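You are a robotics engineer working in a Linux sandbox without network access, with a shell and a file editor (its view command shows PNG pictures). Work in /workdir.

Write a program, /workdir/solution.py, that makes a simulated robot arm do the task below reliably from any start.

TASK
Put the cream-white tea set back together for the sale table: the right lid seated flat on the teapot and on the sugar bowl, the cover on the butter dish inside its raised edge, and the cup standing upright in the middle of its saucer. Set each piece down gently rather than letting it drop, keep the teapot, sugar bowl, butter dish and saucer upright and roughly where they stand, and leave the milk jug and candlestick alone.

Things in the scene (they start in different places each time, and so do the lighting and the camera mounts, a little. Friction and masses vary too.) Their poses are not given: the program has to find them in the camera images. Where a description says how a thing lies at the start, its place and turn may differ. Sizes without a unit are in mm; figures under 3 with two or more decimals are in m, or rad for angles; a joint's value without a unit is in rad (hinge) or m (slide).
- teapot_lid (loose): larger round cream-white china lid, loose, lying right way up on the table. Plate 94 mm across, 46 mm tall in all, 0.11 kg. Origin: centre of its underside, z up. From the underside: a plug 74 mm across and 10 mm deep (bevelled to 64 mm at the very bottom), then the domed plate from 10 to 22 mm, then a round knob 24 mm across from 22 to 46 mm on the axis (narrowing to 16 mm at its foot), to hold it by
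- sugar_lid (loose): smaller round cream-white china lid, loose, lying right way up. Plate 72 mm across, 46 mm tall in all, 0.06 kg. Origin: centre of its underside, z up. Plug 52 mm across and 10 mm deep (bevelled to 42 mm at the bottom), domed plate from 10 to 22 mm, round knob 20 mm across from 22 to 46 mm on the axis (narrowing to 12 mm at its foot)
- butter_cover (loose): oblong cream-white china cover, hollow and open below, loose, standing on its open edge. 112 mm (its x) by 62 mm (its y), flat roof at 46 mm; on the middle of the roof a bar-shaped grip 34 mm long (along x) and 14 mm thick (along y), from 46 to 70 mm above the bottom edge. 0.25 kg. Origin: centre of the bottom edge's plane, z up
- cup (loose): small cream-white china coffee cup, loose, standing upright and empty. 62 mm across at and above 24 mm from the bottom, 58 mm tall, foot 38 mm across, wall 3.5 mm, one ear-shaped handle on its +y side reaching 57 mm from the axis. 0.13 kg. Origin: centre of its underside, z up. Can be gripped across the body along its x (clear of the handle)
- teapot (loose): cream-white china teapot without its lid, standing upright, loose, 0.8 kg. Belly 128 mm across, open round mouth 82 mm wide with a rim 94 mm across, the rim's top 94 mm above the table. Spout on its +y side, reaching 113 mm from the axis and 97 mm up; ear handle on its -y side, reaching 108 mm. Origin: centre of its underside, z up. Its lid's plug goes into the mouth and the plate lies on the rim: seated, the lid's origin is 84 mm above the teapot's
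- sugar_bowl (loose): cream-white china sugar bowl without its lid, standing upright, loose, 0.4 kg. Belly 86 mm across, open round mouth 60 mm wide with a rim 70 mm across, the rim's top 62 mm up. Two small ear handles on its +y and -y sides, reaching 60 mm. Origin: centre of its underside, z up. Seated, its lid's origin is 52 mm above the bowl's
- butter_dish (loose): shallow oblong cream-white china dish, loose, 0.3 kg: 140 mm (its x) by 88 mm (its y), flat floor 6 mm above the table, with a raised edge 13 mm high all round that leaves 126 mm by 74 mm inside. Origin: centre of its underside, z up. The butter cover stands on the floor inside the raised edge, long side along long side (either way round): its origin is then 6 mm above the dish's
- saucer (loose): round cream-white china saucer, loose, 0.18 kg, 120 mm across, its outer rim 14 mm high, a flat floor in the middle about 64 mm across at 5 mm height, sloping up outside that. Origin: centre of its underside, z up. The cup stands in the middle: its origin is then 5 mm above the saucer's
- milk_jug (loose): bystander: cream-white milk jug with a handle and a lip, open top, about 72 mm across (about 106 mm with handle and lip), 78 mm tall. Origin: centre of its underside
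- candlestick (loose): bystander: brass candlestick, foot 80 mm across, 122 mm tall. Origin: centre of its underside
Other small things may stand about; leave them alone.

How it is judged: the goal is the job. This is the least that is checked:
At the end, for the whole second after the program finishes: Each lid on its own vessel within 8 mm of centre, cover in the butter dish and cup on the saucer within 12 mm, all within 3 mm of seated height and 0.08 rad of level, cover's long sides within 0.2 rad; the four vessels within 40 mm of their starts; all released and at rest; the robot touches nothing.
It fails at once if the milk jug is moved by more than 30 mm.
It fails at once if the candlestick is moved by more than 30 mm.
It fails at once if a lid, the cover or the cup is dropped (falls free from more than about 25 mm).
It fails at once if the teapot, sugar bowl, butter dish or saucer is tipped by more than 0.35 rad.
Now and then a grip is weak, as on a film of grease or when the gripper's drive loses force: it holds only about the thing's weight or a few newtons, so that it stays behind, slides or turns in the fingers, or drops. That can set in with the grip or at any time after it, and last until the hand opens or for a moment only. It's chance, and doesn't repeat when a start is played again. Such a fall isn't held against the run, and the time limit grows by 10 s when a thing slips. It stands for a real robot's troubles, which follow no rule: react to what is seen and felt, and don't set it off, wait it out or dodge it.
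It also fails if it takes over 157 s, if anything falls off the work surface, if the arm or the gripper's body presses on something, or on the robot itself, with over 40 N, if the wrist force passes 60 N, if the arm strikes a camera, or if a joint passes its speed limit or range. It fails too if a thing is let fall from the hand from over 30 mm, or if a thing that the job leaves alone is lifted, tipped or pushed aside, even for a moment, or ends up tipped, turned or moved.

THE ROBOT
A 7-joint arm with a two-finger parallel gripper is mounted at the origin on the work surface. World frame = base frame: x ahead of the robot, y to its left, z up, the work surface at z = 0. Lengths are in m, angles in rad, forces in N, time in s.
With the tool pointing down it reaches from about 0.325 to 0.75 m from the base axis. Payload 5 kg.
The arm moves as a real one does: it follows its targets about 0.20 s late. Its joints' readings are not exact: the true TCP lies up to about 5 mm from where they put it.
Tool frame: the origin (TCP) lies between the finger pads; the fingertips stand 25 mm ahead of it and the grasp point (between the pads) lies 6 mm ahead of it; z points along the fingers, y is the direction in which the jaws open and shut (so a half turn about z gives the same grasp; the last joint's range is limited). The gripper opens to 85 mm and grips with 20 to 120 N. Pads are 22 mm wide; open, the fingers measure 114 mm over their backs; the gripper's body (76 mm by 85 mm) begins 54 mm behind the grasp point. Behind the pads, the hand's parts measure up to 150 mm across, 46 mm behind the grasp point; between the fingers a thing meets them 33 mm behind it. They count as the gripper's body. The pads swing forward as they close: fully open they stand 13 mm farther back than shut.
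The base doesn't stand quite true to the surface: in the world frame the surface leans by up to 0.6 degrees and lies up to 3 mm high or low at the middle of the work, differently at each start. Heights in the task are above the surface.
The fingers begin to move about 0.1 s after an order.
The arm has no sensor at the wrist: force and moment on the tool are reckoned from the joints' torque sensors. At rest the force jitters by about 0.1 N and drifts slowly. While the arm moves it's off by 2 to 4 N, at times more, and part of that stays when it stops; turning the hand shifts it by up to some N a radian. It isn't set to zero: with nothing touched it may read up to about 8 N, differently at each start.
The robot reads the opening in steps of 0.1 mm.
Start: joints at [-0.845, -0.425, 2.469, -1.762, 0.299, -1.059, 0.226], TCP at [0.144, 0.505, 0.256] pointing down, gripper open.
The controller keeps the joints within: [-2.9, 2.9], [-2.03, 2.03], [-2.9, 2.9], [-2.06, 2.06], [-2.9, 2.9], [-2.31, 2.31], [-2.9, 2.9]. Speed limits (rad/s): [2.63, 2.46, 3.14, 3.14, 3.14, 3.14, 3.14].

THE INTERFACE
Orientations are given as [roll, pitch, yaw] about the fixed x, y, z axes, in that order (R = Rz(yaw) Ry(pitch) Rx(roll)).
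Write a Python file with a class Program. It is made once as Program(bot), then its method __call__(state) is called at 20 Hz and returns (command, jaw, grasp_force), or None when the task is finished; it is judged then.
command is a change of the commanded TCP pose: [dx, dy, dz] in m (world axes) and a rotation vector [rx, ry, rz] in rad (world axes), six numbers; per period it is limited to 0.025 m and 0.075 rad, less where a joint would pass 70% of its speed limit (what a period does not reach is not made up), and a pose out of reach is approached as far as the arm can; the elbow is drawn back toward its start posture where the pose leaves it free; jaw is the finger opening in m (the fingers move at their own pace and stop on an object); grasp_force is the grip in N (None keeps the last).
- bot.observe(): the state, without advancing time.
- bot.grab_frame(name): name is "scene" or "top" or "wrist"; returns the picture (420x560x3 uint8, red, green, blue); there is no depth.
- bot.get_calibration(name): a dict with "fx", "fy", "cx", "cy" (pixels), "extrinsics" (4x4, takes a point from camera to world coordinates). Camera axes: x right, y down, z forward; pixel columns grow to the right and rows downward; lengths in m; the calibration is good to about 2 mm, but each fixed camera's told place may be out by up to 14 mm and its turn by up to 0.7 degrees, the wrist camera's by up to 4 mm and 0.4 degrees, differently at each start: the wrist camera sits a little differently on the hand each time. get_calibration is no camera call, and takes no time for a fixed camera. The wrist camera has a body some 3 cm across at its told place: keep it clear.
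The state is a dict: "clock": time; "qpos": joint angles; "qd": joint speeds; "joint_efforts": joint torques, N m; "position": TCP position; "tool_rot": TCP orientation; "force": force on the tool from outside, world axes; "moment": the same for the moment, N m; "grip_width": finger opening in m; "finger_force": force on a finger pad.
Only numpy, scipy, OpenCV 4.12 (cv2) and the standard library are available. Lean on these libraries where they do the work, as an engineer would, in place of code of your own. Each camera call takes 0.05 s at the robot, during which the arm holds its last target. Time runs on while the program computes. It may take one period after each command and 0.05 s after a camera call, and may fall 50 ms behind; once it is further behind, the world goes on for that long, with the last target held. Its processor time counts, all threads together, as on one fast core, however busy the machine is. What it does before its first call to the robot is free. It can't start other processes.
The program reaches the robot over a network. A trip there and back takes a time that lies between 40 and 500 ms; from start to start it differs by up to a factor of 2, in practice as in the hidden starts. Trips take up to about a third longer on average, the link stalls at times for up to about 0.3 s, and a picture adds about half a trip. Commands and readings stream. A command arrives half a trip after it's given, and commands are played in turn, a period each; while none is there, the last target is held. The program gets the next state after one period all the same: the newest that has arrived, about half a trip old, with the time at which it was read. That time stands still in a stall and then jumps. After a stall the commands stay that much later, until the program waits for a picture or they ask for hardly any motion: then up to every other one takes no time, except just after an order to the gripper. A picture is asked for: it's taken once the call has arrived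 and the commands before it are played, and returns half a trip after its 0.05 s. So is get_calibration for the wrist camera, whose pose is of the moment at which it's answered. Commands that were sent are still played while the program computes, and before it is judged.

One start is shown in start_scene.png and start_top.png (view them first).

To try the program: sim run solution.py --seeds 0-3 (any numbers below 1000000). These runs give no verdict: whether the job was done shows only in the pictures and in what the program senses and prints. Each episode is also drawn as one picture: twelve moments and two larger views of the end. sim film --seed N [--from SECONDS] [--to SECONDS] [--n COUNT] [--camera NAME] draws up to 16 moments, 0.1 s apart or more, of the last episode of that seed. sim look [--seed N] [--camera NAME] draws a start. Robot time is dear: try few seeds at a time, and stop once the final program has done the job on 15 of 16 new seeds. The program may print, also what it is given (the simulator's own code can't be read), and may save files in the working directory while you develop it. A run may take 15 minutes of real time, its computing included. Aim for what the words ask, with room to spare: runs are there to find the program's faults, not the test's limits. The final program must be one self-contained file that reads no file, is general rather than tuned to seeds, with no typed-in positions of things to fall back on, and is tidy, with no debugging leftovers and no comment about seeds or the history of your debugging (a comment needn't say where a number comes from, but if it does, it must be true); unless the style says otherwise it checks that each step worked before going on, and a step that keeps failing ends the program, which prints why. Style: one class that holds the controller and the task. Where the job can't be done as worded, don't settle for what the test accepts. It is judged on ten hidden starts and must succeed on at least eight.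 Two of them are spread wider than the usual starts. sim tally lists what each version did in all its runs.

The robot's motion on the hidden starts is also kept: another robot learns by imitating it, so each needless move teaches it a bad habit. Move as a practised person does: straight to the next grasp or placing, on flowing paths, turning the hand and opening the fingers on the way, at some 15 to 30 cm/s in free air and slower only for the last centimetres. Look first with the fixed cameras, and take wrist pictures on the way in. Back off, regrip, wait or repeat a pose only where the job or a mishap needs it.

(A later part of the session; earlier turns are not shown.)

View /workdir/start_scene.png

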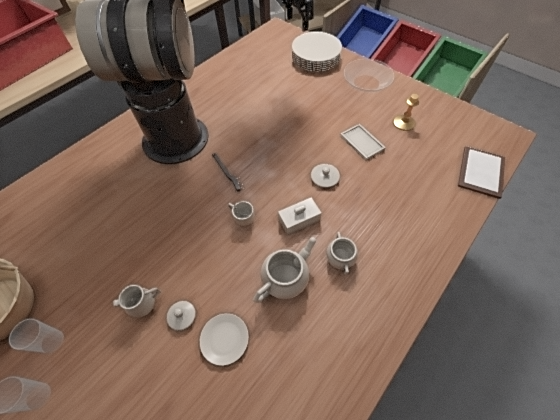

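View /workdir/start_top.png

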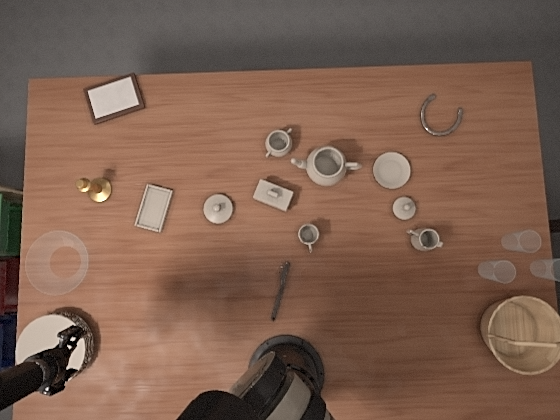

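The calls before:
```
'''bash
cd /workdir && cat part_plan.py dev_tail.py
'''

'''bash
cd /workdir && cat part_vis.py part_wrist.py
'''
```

```text

    # ------------------------------------------------------------------ planning
    # A "way" is a tool pose as (x, y, z, side, lean, yaw). With side = lean = 0 the tool points
    # down; a positive lean tips the wrist toward the camera's side. Yaw is never wrapped.

    @staticmethod
    def rotations(ways):
        angles = ways[..., 3:].reshape(-1, 3) + (np.pi, 0, 0)
        return Rotation.from_euler("xyz", angles).as_matrix().reshape(ways.shape[:-1] + (3, 3))

    def tool_pose(self, way):
        pose = self.pose(way[:3])
        pose[:3, :3] = self.rotations(way)
        return pose

    def way_of(self, pose, near_yaw):
        side, lean, yaw = Rotation.from_matrix(pose[:3, :3] * (1, -1, -1)).as_euler("xyz")
        return np.r_[pose[:3, 3], side, lean, near_yaw + self.wrap(yaw - near_yaw)]

    @staticmethod
    def wrap(angle, period=2 * np.pi):
        return (angle + period / 2) % period - period / 2

    def reach(self, ways):
        """Joints 1, 2, 4, 6 and 7 for these ways, and about how far (m) each is out of reach."""
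        x_axis, y_axis, z_axis = np.moveaxis(self.rotations(ways), -1, 0)
        wrist = ways[..., :3] - TOOL_LENGTH * z_axis - (0, 0, SHOULDER_HEIGHT)
        hinge = np.cross((0, 0, 1), wrist)
        sin3, cos3 = np.sin(SWIVEL), np.cos(SWIVEL)
        a, b = 2 * UPPER_ARM * FOREARM, -2 * SHOULDER_OFFSET * FOREARM * sin3
        rest = (UPPER_ARM ** 2 + FOREARM ** 2 + ELBOW_OFFSET ** 2 + SHOULDER_OFFSET ** 2
                + 2 * SHOULDER_OFFSET * ELBOW_OFFSET * cos3)
        for _ in range(4):
            hinge /= np.linalg.norm(hinge, axis=-1, keepdims=True)
            end = wrist - WRIST_OFFSET * hinge
            stretch = ((end ** 2).sum(-1) - rest) / np.hypot(a, b)
            q4 = np.arctan2(b, a) - np.arccos(np.clip(stretch, -1, 1))
            fx, fy, fz = -np.sin(q4) * cos3, -np.sin(q4) * sin3, np.cos(q4)
            vx, vz = FOREARM * fx - ELBOW_OFFSET * sin3, FOREARM * fz + UPPER_ARM
            vy = FOREARM * fy + ELBOW_OFFSET * cos3 + SHOULDER_OFFSET
            q2 = np.arctan2(-vx, vz) - np.arccos(np.clip(end[..., 2] / np.hypot(vx, vz), -1, 1))
            q1 = np.arctan2(end[..., 1], end[..., 0]) - np.arctan2(vy, vx * np.cos(q2) + vz * np.sin(q2))
            fx, fz = fx * np.cos(q2) + fz * np.sin(q2), fz * np.cos(q2) - fx * np.sin(q2)
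            forearm = np.stack([fx * np.cos(q1) - fy * np.sin(q1),
                                fx * np.sin(q1) + fy * np.cos(q1), fz], -1)
            hinge = np.cross(z_axis, forearm)
        q6 = -np.arccos(np.clip((z_axis * forearm).sum(-1), -1, 1))
        rough = np.arctan2(wrist[..., 1], wrist[..., 0]) - ways[..., 5]
        q7 = rough + self.wrap(np.arctan2((hinge * x_axis).sum(-1), (hinge * y_axis).sum(-1)) - rough)
        excess = np.stack([0.6 * (-2.85 - q1), 0.3 * (-1.93 - q4), 0.2 * (stretch - 0.9),
                           0.2 * (q6 + 0.55), 0.2 * (-2.1 - q6), 0.1 * (abs(q7) - 2.5)])
        return np.stack([q1, q2, q4, q6, q7], -1), np.maximum(excess, 0).sum(0)

    def obstacles(self, without=()):
        """Cylinders (x, y, radius, top) for everything on the table."""
        rows = []
        for name in self.things.keys() - set(without):
            pose, bulk = self.things[name], np.array(BULK[name]) * MM
            centres = self.apply(pose, bulk * (1, 1, 0, 1) @ np.eye(4)[:, [0, 1, 3]])
            rows.append(np.c_[centres[:, :2], bulk[:, 2], centres[:, 2]])
        return np.vstack(rows)

    def hand_balls(self, width, held=None):
        """Balls (x, y, z, radius) in the tool frame that cover the hand and a held piece."""
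        half, tip = width / 2, self.tip_depth(width)
        balls = [(0, 0, -0.085, 0.048), (*self.mount[:3, 3], 0.025)]
        for s in (-1, 1):
            balls += [(0, s * (half + 0.005), tip - 0.009, 0.012),
                      (0, s * (half + 0.006), tip - 0.028, 0.015),
                      (0, s * (0.044 + 0.25 * half), -0.043, 0.022)]
        if held:
            name, grip = held
            hull = self.hulls[name]
            if "box" in SHAPES[name]:
                x, y, _ = SHAPES[name]["box"]
                low = self.block((-x, -x / 3, x / 3, x), (-y, 0, y), (0,))
            else:
                low = hull[:48:3]
            balls += [(*point, 0.002) for point in self.apply(grip, low)]
        return np.array(balls)

    def gaps(self, ways, balls, cylinders):
        """The least gap between the balls and each cylinder, at each way."""
        centres = ways[..., None, :3] + balls[:, :3] @ np.swapaxes(self.rotations(ways), -1, -2)
        x, y, z = (c[..., None] for c in np.moveaxis(centres.astype(np.float32), -1, 0))
        cx, cy, radius, top = cylinders.astype(np.float32).T
        out, up = np.sqrt((x - cx) ** 2 + (y - cy) ** 2) - radius, z - top
        gap = np.sqrt(np.maximum(out, 0) ** 2 + np.maximum(up, 0) ** 2) + np.minimum(np.maximum(out, up), 0)
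        return (gap - balls[:, 3:].astype(np.float32)).min(-2)

    def grip_width(self, name, pose, yaw):
        across = abs(self.wrap(yaw - self.yaw_of(pose), np.pi)) > np.pi / 4
        return JOBS[name]["widths"][int(across)]

    def pinch_way(self, name, pose, width, lean, yaw):
        """The way that pinches a piece standing at this pose. lean and yaw may be arrays."""
        job = JOBS[name]
        ways = np.stack(np.broadcast_arrays(0.0, 0.0, 0.0, 0.0, lean, yaw), -1)
        beyond = (job["pinch"] - job["tips"] - 0.011 * abs(np.sin(lean))) / np.cos(lean)
        back = np.asarray(self.tip_depth(width) - beyond)[..., None]
        pinch = self.apply(pose, np.array([0, 0, job["pinch"]]))
        ways[..., :3] = pinch - back * self.rotations(ways)[..., 2]
        return ways

    def seat_pose(self, name):
        job = JOBS[name]
        return self.things[job["vessel"]] @ self.pose((0, 0, job["seat"]))

    def stance_cost(self, ways, width, without):
        """Penalty for ways that are out of reach, here or just above, or close to other things."""
        short = np.maximum(self.reach(ways)[1], self.reach(ways + 0.07 * UP)[1])
        balls = self.hand_balls(min(width + JAW_SLACK, JAW_OPEN))
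        gap = self.gaps(ways, balls, self.obstacles(without)).min(-1)
        return short / 0.0015 + (np.maximum(0.022 - gap, 0) / 0.008) ** 2

    def choose_grasp(self, name, pose, seat, any_turn=False):
        """The cheapest (cost, lean, yaw for picking, yaw for placing) to bring a piece from pose to seat."""
        job = JOBS[name]
        leans = np.arange(-job["lean"], job["lean"] + 0.01, 0.05)[:, None]
        picks, places = (self.way[5] + 0.2 * (np.arange(-14, 15) + round(
            (np.arctan2(p[1, 3], p[0, 3]) - self.way[5]) / 0.2)) for p in (pose, seat))
        awkward, pairing = np.zeros(len(picks)), 0
        if name == "butter_cover":
            quarters = np.arange(-4, 5)
            picks = self.wrap(self.yaw_of(pose), np.pi) + quarters * np.pi / 2
            awkward = 1.5 * (quarters % 2)
            if not any_turn:
                places = self.wrap(self.yaw_of(seat), np.pi) + quarters * np.pi / 2
                pairing = np.where((quarters[:, None] - quarters) % 2, np.inf, 0)
        elif name == "cup":
            off = abs(self.wrap(picks - self.yaw_of(pose) - np.pi / 2, np.pi))
            awkward = np.where(off < 0.75, off ** 2, np.inf)
        widths = np.array([self.grip_width(name, pose, yaw) for yaw in picks])
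        travel = seat[:2, 3] - pose[:2, 3]
        camera_trails = np.maximum(-np.cos(places - np.arctan2(travel[1], travel[0])), 0)
        options = []
        for width in np.unique(widths):
            pick = self.stance_cost(self.pinch_way(name, pose, width, leans, picks), width, [name])
            pick += np.where(widths == width, awkward, np.inf) + 0.45 * abs(picks - self.way[5])
            place = self.stance_cost(self.pinch_way(name, seat, width, leans, places), width,
                                     [name, job["vessel"]])
            place += 0.6 * camera_trails + 3 * abs(leans) + 2 * np.maximum(-leans, 0)
            cost = pick[:, :, None] + place[:, None] + pairing + 0.45 * abs(picks[:, None] - places)
            i, j, k = np.unravel_index(np.argmin(cost), cost.shape)
            options.append((cost[i, j, k], leans[i, 0], picks[j], places[k]))
        return min(options)

    def choose_route(self, name):
        """(spot, lean, yaw for picking, yaw for placing). spot is None for the direct way.

        Where no one grasp reaches both ends, the piece is first set down at a spot between.
        """
        start, seat = self.things[name], self.seat_pose(name)
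        cost, *direct = self.choose_grasp(name, start, seat)
        self.note("cost", cost)
        if cost > 12:
            spot = self.free_spot(name, (start[:2, 3] + seat[:2, 3]) / 2)
            first, *grasp = self.choose_grasp(name, start, spot, any_turn=True)
            turned = spot @ self.pose((0, 0, 0), (0, 0, self.yaw_of(start) + grasp[2] - grasp[1]))
            if max(first, self.choose_grasp(name, turned, seat)[0]) < cost - 6:
                return spot, *grasp
        return None, *direct

    def viewpoint(self, name):
        """A way in reach from which the wrist camera looks down on a piece's last known place."""
        leans = np.arange(-0.3, 0.45, 0.1)[:, None]
        yaws = self.way[5] + np.arange(-10, 11) * 0.3
        ways = self.pinch_way(name, self.things[name], self.jaw, leans, yaws)
        ways[..., :3] -= 0.15 * self.rotations(ways)[..., 2]
        cost = self.reach(ways)[1] / 0.002 + 3 * abs(leans) + abs(yaws - self.way[5])
        return ways[np.unravel_index(np.argmin(cost), cost.shape)]

    def place_way(self, grip, seat, yaw, any_turn):
        """The way, turned about like yaw, that stands the held piece level on the seat."""
        turn = yaw - self.way_of(np.linalg.inv(grip), 0.0)[5]
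        if not any_turn:
            turn += self.wrap(self.yaw_of(seat) - turn, np.pi)
        return self.way_of(self.pose(seat[:3, 3], (0, 0, turn)) @ np.linalg.inv(grip), yaw)

    def free_spot(self, name, near):
        """A clear place on the table, well within reach, as close to near (x, y) as can be."""
        radius, azimuth = np.meshgrid(np.arange(0.46, 0.7, 0.02), np.arange(-0.45, 0.8, 0.04))
        spots = np.c_[(radius * np.cos(azimuth)).ravel(), (radius * np.sin(azimuth)).ravel()]
        cylinders = self.obstacles([name])
        gap = (np.linalg.norm(spots[:, None] - cylinders[:, :2], axis=2) - cylinders[:, 2]).min(1)
        size = max(np.hypot(x, y) + r for x, y, r, _ in BULK[name]) * MM
        cost = np.linalg.norm(spots - near, axis=1) + 20 * np.maximum(size + 0.02 - gap, 0)
        cost += 2 * np.maximum(abs(radius.ravel() - 0.57) - 0.05, 0)
        spot = spots[np.argmin(cost)]
        return self.pose((*spot, self.survey_error(spot)[2]))

    def curves(self, start, goal, rise, fall, sweep, bulge, samples):
        """Smooth arches that leave start and meet goal vertically; the shape values broadcast.

        rise, fall: heights over the two ends. sweep: how far the descent swings in from
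        behind the camera. bulge: (x, y) shift of the middle.
        """
        rise, fall, sweep = (np.asarray(v, float)[..., None] for v in (rise, fall, sweep))
        behind = -np.array([np.cos(goal[5]), np.sin(goal[5]), 0, 0, 0, 0])
        turn = (goal - start) * (0, 0, 0, 1, 1, 1)
        bulge = np.asarray(bulge, float) @ np.eye(2, 6)
        first, last = start + rise * UP + 0.1 * turn, goal + fall * UP + sweep * behind
        controls = np.broadcast_arrays(
            start, start + 0.4 * rise * UP, first,
            (2 * first + last) / 3 + bulge + 0.03 * turn, (first + 2 * last) / 3 + bulge + 0.08 * turn,
            last, goal + np.minimum(0.45 * fall, 0.05) * UP, goal)
        knots = np.r_[0, 0, 0, np.linspace(0, 1, 6), 1, 1, 1]
        basis = BSpline.design_matrix(np.linspace(0, 1, samples), knots, 3).toarray()
        return basis @ np.stack(controls, -2)

    def view_quality(self, ways, goal, target, mask):
        """How good a place each way is for the picture of target, a (name, pose, enough) triple."""
        name, pose, enough = target
        points = self.apply(pose, self.edges[name][0][::3])
        local = (points - ways[..., None, :3]) @ self.rotations(ways)
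        share = self.look_up(mask, self.project(self.wrist_camera(np.eye(4)), local)).mean(-1)
        distance = np.linalg.norm(ways[..., :3] - goal[:3], axis=-1)
        quality = np.minimum(share / enough, 1) - 2 * distance - 0.3 * abs(ways[..., 5] - goal[5])
        return np.where(ways[..., 2] > goal[2] + 0.058, quality, -1)

    def plan_path(self, goal, width, held=None, target=None, arch=True):
        """The shortest curve to goal that keeps clear and in reach, and where on it to look."""
        start = self.way
        middle = (start + goal)[:2]
        outward = middle / np.linalg.norm(middle)
        bulges = np.array([outward * out + (0, left) for out in (0, 0.03, 0.06, 0.1, 0.15, 0.22, -0.04)
                           for left in (0, 0.04, 0.08, 0.14)])
        short = self.reach(self.curves(start, goal, 0.1, 0.1, 0, bulges, 26))[1]
        bulge = bulges[np.argmin(30 * short.mean(1) + np.linalg.norm(bulges, axis=1) / 4)]

        balls = self.hand_balls(width, held)
        cylinders = np.vstack([self.obstacles(held[:1] if held else ()), (0, 0, 2.0, 0.025)])
        heights = np.array([0, 0.03, 0.06, 0.1, 0.15])
        hemmed_in = self.gaps(start, balls, cylinders).min() < 0.015
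        shapes = np.array(list(itertools.product(heights + 0.07 * hemmed_in, heights + 0.07 * arch,
                                                 (0, 0.04, 0.09) if target else (0,))))
        paths = self.curves(start, goal, *shapes.T, bulge, 31)
        aside = np.linalg.norm(paths[0, :, None, :2] - cylinders[:, :2], axis=-1).min(0) - cylinders[:, 2]
        gaps = self.gaps(paths, balls, cylinders[aside < 0.2])
        wanted = np.minimum(CLEARANCE, np.minimum(*(
            gaps[:, [i]] + 1.2 * np.linalg.norm(paths[..., :2] - end[:2], axis=-1)[..., None]
            for i, end in ((0, start), (-1, goal)))))
        cost = np.linalg.norm(np.diff(paths[..., :3], axis=1), axis=-1).sum(1)
        cost += 6000 * (np.maximum(wanted - gaps, 0) ** 2).max((1, 2))
        cost += 8 * self.reach(paths[:, ::2])[1].max(1)
        if target:
            mask = self.hand_mask(width, held)
            mask[:35] = mask[:, :35] = mask[:, -35:] = False
            cost -= 0.5 * self.view_quality(paths[:, 8:], goal, target, mask).max(1)
        path = self.curves(start, goal, *shapes[np.argmin(cost)], bulge, 201)
        if target:
            return path, 50 + np.argmax(self.view_quality(path[50:-10], goal, target, mask))
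        return path, np.flatnonzero(np.linalg.norm(path[:, :3] - goal[:3], axis=1) > 0.04).max(initial=50)

    @staticmethod
    def bent(path, goal):
        """The path, eased sideways early on so that it ends at goal."""
        s = np.r_[0, np.cumsum(np.linalg.norm(np.diff(path[:, :3], axis=0), axis=1))]
        share = np.minimum(s / (0.65 * s[-1]), 1)[:, None]
        return path + (goal - path[-1]) * share ** 2 * (3 - 2 * share)

    @staticmethod
    def landing_limit(path, level, last_speed):
        """Speed limits that slow a descent to last_speed by the time it reaches this level."""
        return np.minimum(last_speed + 6 * np.maximum(path[:, 2] - level, 0), SPEED)

    def timed(self, path, last_speed=0.0, limit=SPEED):
        """The path as one way per period, with smooth speed. limit may vary along the path."""
        wrist = path[:, :3] - TOOL_LENGTH * self.rotations(path)[..., 2]
        steps = np.diff([path[:, :3], wrist], axis=1)
        ds = np.hypot(np.linalg.norm(steps, axis=2).max(0), np.diff(path[:, 5]) * SPEED / TURN_RATE) + 1e-7
        bend = np.linalg.norm(np.gradient(steps / ds[:, None], axis=1), axis=2).max(0) / ds
        joints = self.reach(path)[0]
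        # As joint 1 nears its limit, the controller has to swing the elbow out in its place.
        elbow = 14 * np.maximum(-2.55 - joints[:, :1], 0) ** 2
        joint_time = abs(np.diff(np.c_[joints, elbow], axis=0)).max(1) / JOINT_RATE
        top = np.minimum(ds / (joint_time + 1e-9), np.sqrt(ACCELERATION / (bend + 1e-6)))
        top = np.minimum(np.r_[0, top[1:], last_speed], limit)
        s = np.r_[0, np.cumsum(ds)]
        speed = np.sqrt((top ** 2 + 2 * ACCELERATION * abs(s[:, None] - s)).min(1))
        times = np.r_[0, np.cumsum(2 * ds / (speed[1:] + speed[:-1] + 1e-9))]
        progress = np.interp(np.arange(0, times[-1] + PERIOD, PERIOD), times, s)
        window = np.hanning(8)[1:-1]
        progress = np.cumsum(np.convolve(np.diff(progress), window / window.sum()))
        return np.stack([np.interp(progress, s, column) for column in path.T], 1)

    def job_order(self):
        def travel(order):
            stops = [self.way[:2]]
            for name in order:
                stops += [self.things[name][:2, 3], self.seat_pose(name)[:2, 3]]
            return np.linalg.norm(np.diff(stops, axis=0), axis=1).sum()
        return min(itertools.permutations(JOBS), key=travel)


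import pickle
Base = Program
class Program(Base):
    def __init__(self, bot):
        super().__init__(bot)
        self.f=None
        g=bot.grab_frame;outer=self
        class B:
            def observe(s): return bot.observe()
            def get_calibration(s,n):
                c=bot.get_calibration(n);outer.put('cal',(n,c));return c
            def grab_frame(s,n):
                before=outer.state;im=g(n);outer.put('pic',dict(cam=n,im=im,before=before,st=bot.observe(),way=outer.way,mount=outer.mount));return im
        self.bot=B()
        np.set_printoptions(precision=3,suppress=True,linewidth=200)
    def put(self,k,v):
        if self.f is None:
            tag='%05d'%(abs(self.bot.get_tag())*1e7%1e5) if 0 else '%05d'%(abs(self.state['force'][0]+self.state['force'][1]*.37)*1e6%1e5)
            print('tag',tag);self.f=open('data/run_%s.pkl'%tag,'wb')
        pickle.dump((k,v),self.f);self.f.flush()
    def note(self,*a):
        print('%5.1f'%self.state['clock'],*[('%.3f'%x if isinstance(x,float) else x) for x in a])
    def fit_outline(self,image,camera,mask,edges,*a,**k):
        r=super().fit_outline(image,camera,mask,edges,*a,**k)
        px=self.outline_in(camera,r[0],edges)[0]
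        self.put('fit',(px,self.look_up(mask,px),r,camera,a))
        return r
    def __call__(self,state):
        try: r=super().__call__(state)
        except Exception:
            import traceback;print(traceback.format_exc());r=None
        self.put('log',(state,self.way,self.trim.copy(),self.jaw))
        if r is None: print('trim',self.trim)
        return r
```

```text

    # ------------------------------------------------------------------ geometry

    @staticmethod
    def pose(position, rotvec=(0.0, 0.0, 0.0)):
        pose = np.eye(4)
        pose[:3, :3] = cv2.Rodrigues(np.array(rotvec, float))[0]
        pose[:3, 3] = position
        return pose

    @staticmethod
    def apply(pose, points):
        return points @ pose[:3, :3].T + pose[:3, 3]

    @staticmethod
    def yaw_of(pose):
        return np.arctan2(-pose[0, 1], pose[1, 1])

    @staticmethod
    def ring(radius, z, count=32):
        angle = np.linspace(0, 2 * np.pi, count, endpoint=False)
        return np.c_[radius * np.cos(angle), radius * np.sin(angle), np.full(count, z)] * MM

    @staticmethod
    def block(xs, ys, zs):
        return np.array(list(itertools.product(xs, ys, zs))) * MM

    @staticmethod
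    def project(camera, points):
        local = (points - camera["extrinsics"][:3, 3]) @ camera["extrinsics"][:3, :3]
        return (local[..., :2] / np.maximum(local[..., 2:], 0.01) * (camera["fx"], camera["fy"])
                + (camera["cx"], camera["cy"]))

    @staticmethod
    def unproject(camera, pixels, z):
        """Where the rays through the pixels meet the level z."""
        flat = (np.asarray(pixels) - (camera["cx"], camera["cy"])) / (camera["fx"], camera["fy"])
        rays = np.insert(flat, 2, 1.0, axis=-1) @ camera["extrinsics"][:3, :3].T
        eye = camera["extrinsics"][:3, 3]
        return eye + rays * (z - eye[2]) / rays[..., 2:]

    @staticmethod
    def sample(image, pixels):
        return map_coordinates(image, [pixels[..., 1], pixels[..., 0]], order=1, mode="nearest")

    @staticmethod
    def fill_hull(image, pixels, value=255):
        hull = cv2.convexHull(np.round(pixels * 16).astype(np.int32))
        cv2.fillConvexPoly(image, hull, value, cv2.LINE_8, 4)
        return image

    def hull_points(self, name):
        shape = SHAPES[name]
        if "box" in shape:
            x, y, z = shape["box"]
            return self.block((-x, x), (-y, y), (0, z))
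        return np.vstack([self.ring(*ring, 24) for ring in shape["body"]])

    def edge_points(self, name):
        """Points on a piece's outline, and at each the direction from bright to dark."""
        shape = SHAPES[name]
        if "box" in shape:
            x, y, z = shape["box"]
            points = [(a * x, s * y, z) for s in (-1, 1) for a in np.linspace(-0.92, 0.92, 24)]
            points += [(s * x, a * y, z) for s in (-1, 1) for a in np.linspace(-0.88, 0.88, 20)]
            normals = np.repeat([(0, -1, 0), (0, 1, 0), (-1, 0, 0), (1, 0, 0)], [24, 24, 20, 20], 0)
            points = np.array(points) * MM
            if "inside" in shape:
                inner = points[::2] * (*(np.array(shape["inside"]) / (x, y)), 1)
                return np.vstack([points, inner]), np.vstack([normals, -normals[::2]])
            return points, normals
        count = 96 // len(shape["edges"])
        return (np.vstack([self.ring(r, z, count) for r, z, _ in shape["edges"]]),
                np.vstack([self.ring(sign / MM, 0, count) for _, _, sign in shape["edges"]]))

    def edges_from(self, camera, name, pose):
        """A piece's edges as a camera sees them: a lid's near side is outlined by its lower edge."""
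        points, normals = self.edges[name]
        eye = self.apply(np.linalg.inv(pose), camera["extrinsics"][:3, 3])
        near = ((eye - points) * normals).sum(1) > 0
        return points - np.outer(near, (0, 0, SHAPES[name].get("skirt", 0) * MM)), normals

    # ------------------------------------------------------------------ fixed cameras

    @staticmethod
    def redness(picture):
        smooth = cv2.GaussianBlur(picture.astype(np.float32), (0, 0), 0.6)
        return (smooth[..., 0] - smooth[..., 1]) / (smooth[..., 0] + smooth[..., 1] + 10)

    def read_view(self, picture, camera):
        """Maps of one fixed picture: china (+1) against the wood near it (-1), and brightness."""
        height, width = picture.shape[:2]
        small = (width // 4, height // 4)
        grid = np.stack(np.meshgrid(np.arange(small[0]), np.arange(small[1])), -1) * 4 + 1.5
        x, y, _ = self.unproject(camera, grid, 0.03).transpose(2, 0, 1)
        radius = np.hypot(x, y)
        work = (radius > WORK_RADII[0]) & (radius < WORK_RADII[1])
        work &= (abs(np.arctan2(y, x)) < WORK_AZIMUTH) & (x < WORK_DEPTH)
        work = cv2.resize(work.astype(np.uint8), (width, height)) > 0
        red = self.redness(picture)
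        coarse = np.clip(cv2.resize(red, small, interpolation=cv2.INTER_AREA) * 1000, 0, 255)
        wood = cv2.morphologyEx(cv2.medianBlur(coarse.astype(np.uint8), 3), cv2.MORPH_CLOSE,
                                cv2.getStructuringElement(cv2.MORPH_ELLIPSE, (15, 15)))
        wood = cv2.resize(cv2.blur(wood, (3, 3)), (width, height)).astype(np.float32) / 1000
        china = np.percentile(red[work], 2)
        share = (wood - red) / np.maximum(wood - china, 0.03)
        light = np.log(picture[..., 1].astype(np.float32) + 10)
        return dict(camera=camera, picture=picture, work=work, light=light,
                    china=np.clip((share - 0.45) * 3, -1, 1).astype(np.float32))

    def match_outline(self, view, name, pose, reach):
        """How well a piece near this pose explains a view, and the pose shifted to fit."""
        camera, shape = view["camera"], SHAPES[name]
        pixels = self.project(camera, self.apply(pose, self.hulls[name]))
        corner = np.floor(pixels.min(0)) - 5
        size = (np.ceil(pixels.max(0)) + 6 - corner).astype(int)

        def drawn(points):
            fine = self.fill_hull(np.zeros(size[::-1] * 3, np.uint8), (points - corner) * 3 + 1)
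            return cv2.resize(fine, tuple(size), interpolation=cv2.INTER_AREA) * np.float32(1 / 255)

        def correlate(image, kernel):
            patch = cv2.getRectSubPix(image, tuple(size + 2 * reach), tuple(corner + (size - 1) / 2))
            return cv2.matchTemplate(patch, kernel, cv2.TM_CCORR)

        inside = drawn(pixels)
        soft = cv2.GaussianBlur(inside, (0, 0), 1.8)
        kernel = (2 * inside - 1) * (soft * (1 - soft) + 0.02 * inside)
        score = correlate(view["china"], kernel / abs(kernel).sum())
        if "mouth" in shape:
            inner, outer, z = shape["mouth"]
            hole, rim = (drawn(self.project(camera, self.apply(pose, self.ring(r, z))))
                         for r in (inner, outer))
            rim -= hole
            contrast = correlate(view["light"], rim / rim.sum() - hole / hole.sum())
            score += np.minimum(contrast, 0.5) - 0.3
        _, best, _, at = cv2.minMaxLoc(score)
        middle = pose[:3, 3] + (0, 0, shape["top"] * MM / 2)
        moved = self.unproject(camera, self.project(camera, middle) + at - reach, middle[2])
        return best, self.pose(moved - middle) @ pose

    def find_yaw(self, china, camera, name, pose):
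        """The turn that lays a round piece's handles on china with wood to either side."""
        y, z = np.array(SHAPES[name]["ears"]).T * MM
        yaw = np.linspace(-np.pi, np.pi, 72, endpoint=False)[:, None]
        score = 0
        for x, weight in ((0, 1), (-0.014, -0.4), (0.014, -0.4)):
            points = np.stack(np.broadcast_arrays(x * np.cos(yaw) - y * np.sin(yaw),
                                                  x * np.sin(yaw) + y * np.cos(yaw), z), -1)
            score += weight * self.sample(china, self.project(camera, points + pose[:3, 3])).mean(1)
        return yaw[:, 0], score

    def find_blobs(self, view):
        """Pixel and half thickness (m) of each china-coloured blob."""
        mask = (cv2.GaussianBlur(view["china"], (0, 0), 1.2) > 0).astype(np.uint8)
        depth = cv2.distanceTransform(mask, cv2.DIST_L2, 5)
        smooth = cv2.GaussianBlur(depth, (0, 0), 3)
        peaks = (smooth == maximum_filter(smooth, 15)) & (depth > 5) & view["work"]
        camera = view["camera"]
        scale = camera["extrinsics"][2, 3] / camera["fx"]
        return [(np.array([u, v], float), depth[v, u] * scale) for v, u in np.argwhere(peaks)]

    def match_blob(self, top, scene, name, pixel):
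        """Score of one piece as the cause of a blob in the top view, and its pose in each view."""
        shape = SHAPES[name]
        position = self.unproject(top["camera"], pixel, shape["top"] * MM / 2) * (1, 1, 0)

        def best(yaws, reach):
            return max((self.match_outline(top, name, self.pose(position, (0, 0, yaw)), reach)
                        for yaw in yaws), key=lambda match: match[0])

        if "box" in shape:
            score, pose = best(np.arange(8) * np.pi / 8, 6)
            if score > 0.3:
                position = pose[:3, 3]
                score, pose = best(self.yaw_of(pose) + np.linspace(-0.18, 0.18, 7), 2)
        else:
            score, pose = best([0.0], 6)
        second, other = self.match_outline(scene, name, pose, 12)
        return score + 0.7 * second, pose, other

    def find_candlestick(self, view):
        """The middle of the yellowest patch, or None if nothing looks like brass."""
        red, green, blue = view["picture"].astype(np.float32).transpose(2, 0, 1)
        yellow = (green - blue - 0.35 * (red - green)) / (green + 20)
        around = np.maximum(cv2.blur(yellow, (61, 61)), np.median(yellow[view["work"]]))
        yellow = cv2.GaussianBlur(np.minimum(yellow, 0.2), (0, 0), 6) - around
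        _, best, _, at = cv2.minMaxLoc(yellow * view["work"])
        return self.unproject(view["camera"], at, 0.025)[:2] if best > 0.04 else None

    def identify(self, top, scene, names, taken):
        """Give each name one blob of the top view, away from the taken places: {name: pose}."""
        blobs = [blob for blob in self.find_blobs(top) if all(
            np.linalg.norm(self.unproject(top["camera"], blob[0], 0.03)[:2] - xy) > 0.04 for xy in taken)]
        scores = np.full((len(names), len(blobs)), -1.0)
        poses = {}
        for (i, name), (j, (pixel, half)) in itertools.product(enumerate(names), enumerate(blobs)):
            shape = SHAPES[name]
            expected = shape["box"][1] if "box" in shape else max(shape["body"])[0]
            if -0.020 < half - expected * MM < 0.018:
                scores[i, j], *poses[i, j] = self.match_blob(top, scene, name, pixel)
        found = {}
        while True:
            pairs = [p for p in zip(*linear_sum_assignment(scores, True)) if scores[p] > 0.3]
            clashes = [min(a, b, key=lambda p: scores[p]) for a, b in itertools.combinations(pairs, 2)
                       if np.linalg.norm(poses[a][0][:2, 3] - poses[b][0][:2, 3]) < 0.06]
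            if not clashes:
                break
            scores[clashes[0]] = -1
        if not pairs:
            return found
        # The cameras err independently, so half their disagreement comes off every piece.
        apart = np.median([poses[p][1][:3, 3] - poses[p][0][:3, 3] for p in pairs], axis=0)
        for i, j in pairs:
            pose, other = poses[i, j]
            if "ears" in SHAPES[names[i]]:
                yaws, first = self.find_yaw(top["china"], top["camera"], names[i], pose)
                _, second = self.find_yaw(scene["china"], scene["camera"], names[i], other)
                pose = self.pose(pose[:3, 3], (0, 0, yaws[np.argmax(first + 0.5 * second)]))
            found[names[i]] = self.pose(apart / 2) @ pose
        return found

    # ------------------------------------------------------------------ wrist camera

    def wrist_camera(self, tool):
        return dict(self.lens, extrinsics=tool @ self.mount)

    @staticmethod
    def tip_depth(width):
        """How far the fingertips stand ahead of the TCP; the pads swing back as they open."""
        return np.interp(width, (0, 0.02, 0.045, 0.062, 0.085), (25, 24.5, 22, 19, 12)) * MM

    def hand_mask(self, width, held=None):
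        """True on the wrist picture's pixels that neither the hand nor a held piece covers."""
        camera = self.wrist_camera(np.eye(4))
        half, tip = width / 2 / MM, self.tip_depth(width) / MM
        parts = [self.block((-40, 33), (-45, 45), (-75, -70))]
        for s in (-1, 1):
            parts.append(self.block((-13, 12.5), (s * (half - 1.5), s * (half + 9)), (tip - 40, tip + 1)))
            parts.append(self.block((-15, 15), (s * (half - 2), s * (half + 16)), (-60, tip - 20)))
            parts.append(self.block((-15, 15), (s * half, s * 80), (-60, tip - 48)))
        if held:
            name, grip = held
            parts.append(self.apply(grip, self.hulls[name] * 1.04))
        mask = np.full((420, 560), 255, np.uint8)
        for points in parts:
            self.fill_hull(mask, self.project(camera, points), 0)
        mask[:4] = mask[-4:] = mask[:, :4] = mask[:, -4:] = 0
        return mask > 0

    @staticmethod
    def look_up(image, pixels):
        """Nearest-pixel values; points outside the picture read its border."""
        at = np.clip(np.round(pixels).astype(int), 0, (image.shape[1] - 1, image.shape[0] - 1))
        return image[at[..., 1], at[..., 0]]

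    @staticmethod
    def whiteness(picture):
        red, green, blue = picture.astype(np.float32).transpose(2, 0, 1)
        return np.log(np.maximum(green + 0.6 * blue - 0.7 * red, 0) + 25)

    def outline_in(self, camera, pose, edges):
        """Pixels of the edge points and their unit normals in the picture."""
        points, normals = edges[:2]
        pixels = self.project(camera, self.apply(pose, points))
        along = edges[2] if len(edges) > 2 else np.cross((0, 0, 1), normals)
        tangent = self.project(camera, self.apply(pose, points + along * MM)) - pixels
        outward = self.project(camera, self.apply(pose, points + normals * MM)) - pixels
        across = tangent[:, ::-1] * (1, -1)
        across *= np.sign((across * outward).sum(1, keepdims=True))
        return pixels, across / (np.linalg.norm(across, axis=1, keepdims=True) + 1e-9)

    def search_outline(self, image, camera, mask, edges, poses, reach):
        """Of these poses, each slid sideways by up to reach (m), the one most on the edges."""
        smooth = cv2.GaussianBlur(cv2.pyrDown(image), (0, 0), 1.1)
        slope = np.dstack([cv2.Sobel(smooth, -1, *order) for order in ((1, 0), (0, 1))])
        slope *= (mask[::2, ::2] / (np.linalg.norm(slope, axis=2) + 0.15))[..., None]
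        slope = slope[..., 0] - 1j * slope[..., 1]
        best = (-np.inf, poses[0])
        for pose in poses:
            pixels, across = (a[::2] for a in self.outline_in(camera, pose, edges))
            middle = self.apply(pose, edges[0].mean(0))
            distance = np.linalg.norm(middle - camera["extrinsics"][:3, 3])
            steps = int(reach * camera["fx"] / distance / 2) + 1
            pad = np.pad(slope, 2 * steps + 1)
            corners = np.clip(np.round(pixels / 2).astype(int) + steps + 1, 0,
                              np.array(pad.shape[::-1]) - 2 * steps - 1)
            windows = np.lib.stride_tricks.sliding_window_view(pad, (2 * steps + 1,) * 2)
            weights = -(across[:, 0] + 1j * across[:, 1]).astype(np.complex64)
            score = np.tensordot(weights, windows[corners[:, 1], corners[:, 0]], 1).real
            _, top, _, at = cv2.minMaxLoc(np.ascontiguousarray(score))
            if top > best[0]:
                pixel = self.project(camera, middle) + (np.array(at) - steps) * 2
                best = top, self.pose(self.unproject(camera, pixel, middle[2]) - middle) @ pose
        return best[1]

    def fit_outline(self, image, camera, mask, edges, pose, spread, windows=(7, 5, 3, 3), reverse=0.0):
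        """Robust fit of a pose to the picture's edges.

        spread says how far the pose may be out along and about its own axes. reverse is the
        weight of edges that run dark to bright, as they can against other china. Returns the
        pose, the share of visible edge points that agree with it, and the share that is visible.
        """
        image = cv2.GaussianBlur(np.exp(image), (0, 0), 0.8)
        spread, state = np.array(spread), np.zeros(6)

        def posed(x):
            return pose @ self.pose(x[:3] * spread[:3], x[3:] * spread[3:])

        for window in windows:
            pixels, across = self.outline_in(camera, posed(state), edges)
            seen = self.look_up(mask, pixels)
            if seen.sum() < 10:
                return pose, 0.0, 0.0
            points, pixels, across = edges[0][seen], pixels[seen], across[seen]
            offsets = np.arange(-window - 1, window + 1.1, 0.5)
            profile = self.sample(image, pixels[:, None] + offsets[:, None] * across[:, None])
            profile /= profile.mean(1, keepdims=True)
            fall, offsets = profile[:, :-2] - profile[:, 2:], offsets[1:-1]
            fall = np.maximum(fall, -reverse * fall)
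            peak = np.argmax((fall * (1 - 0.5 * (offsets / window) ** 2))[:, 1:-1], 1) + 1
            left, strength, right = (fall[np.arange(len(peak)), peak + k] for k in (-1, 0, 1))
            bend = np.maximum(2 * strength - left - right, 1e-6)
            error = offsets[peak] + np.clip((right - left) / bend / 4, -0.5, 0.5)
            jacobian = np.stack([((self.project(camera, self.apply(posed(state + d), points)) - pixels)
                                  * across).sum(1) * 100 for d in np.eye(6) / 100], 1)
            trust, step = 0.2 * np.clip(strength / 0.05, 0, 1), np.zeros(6)
            for scale in (window / 2, window / 3, window / 4, window / 4):
                weight = trust / (1 + ((error - jacobian @ step) / scale) ** 2) ** 2
                step = np.linalg.solve(jacobian.T * weight @ jacobian + np.eye(6),
                                       jacobian.T * weight @ error - state)
            state += step
        agree = (abs(error - jacobian @ step) < 1.3) & (strength > 0.02)
        return posed(state), agree.mean(), seen.mean()

    def calibrate_mount(self, picture, width):
        """Correct the wrist camera's told place from where it sees the pads' dark inner faces."""
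        half, tip = width / 2, self.tip_depth(width)
        points, normals, along = [], [], []
        for s in (-1, 1):
            for x in np.linspace(-0.007, 0.008, 14):
                points.append((x, s * half, tip)), normals.append((0, 0, -1)), along.append((1, 0, 0))
            for z in np.linspace(tip - 0.026, tip - 0.006, 14):
                points.append((-0.011, s * half, z)), normals.append((1, 0, 0)), along.append((0, 0, 1))
        edges = tuple(np.array(a, float) for a in (points, normals, along))
        image = np.log(picture[..., 0].astype(np.float32) + 25)
        camera, everywhere = self.wrist_camera(np.eye(4)), np.ones(image.shape, bool)
        guesses = [self.pose((0, 0, z)) for z in (-0.003, 0, 0.003)]
        hand = self.search_outline(image, camera, everywhere, edges, guesses, 0.006)
        hand, agree, _ = self.fit_outline(image, camera, everywhere, edges, hand,
                                          (0.003, 0.003, 0.003, 0.003, 0.003, 0.003))
        if agree > 0.7:
            self.mount = np.linalg.inv(hand) @ self.mount
```

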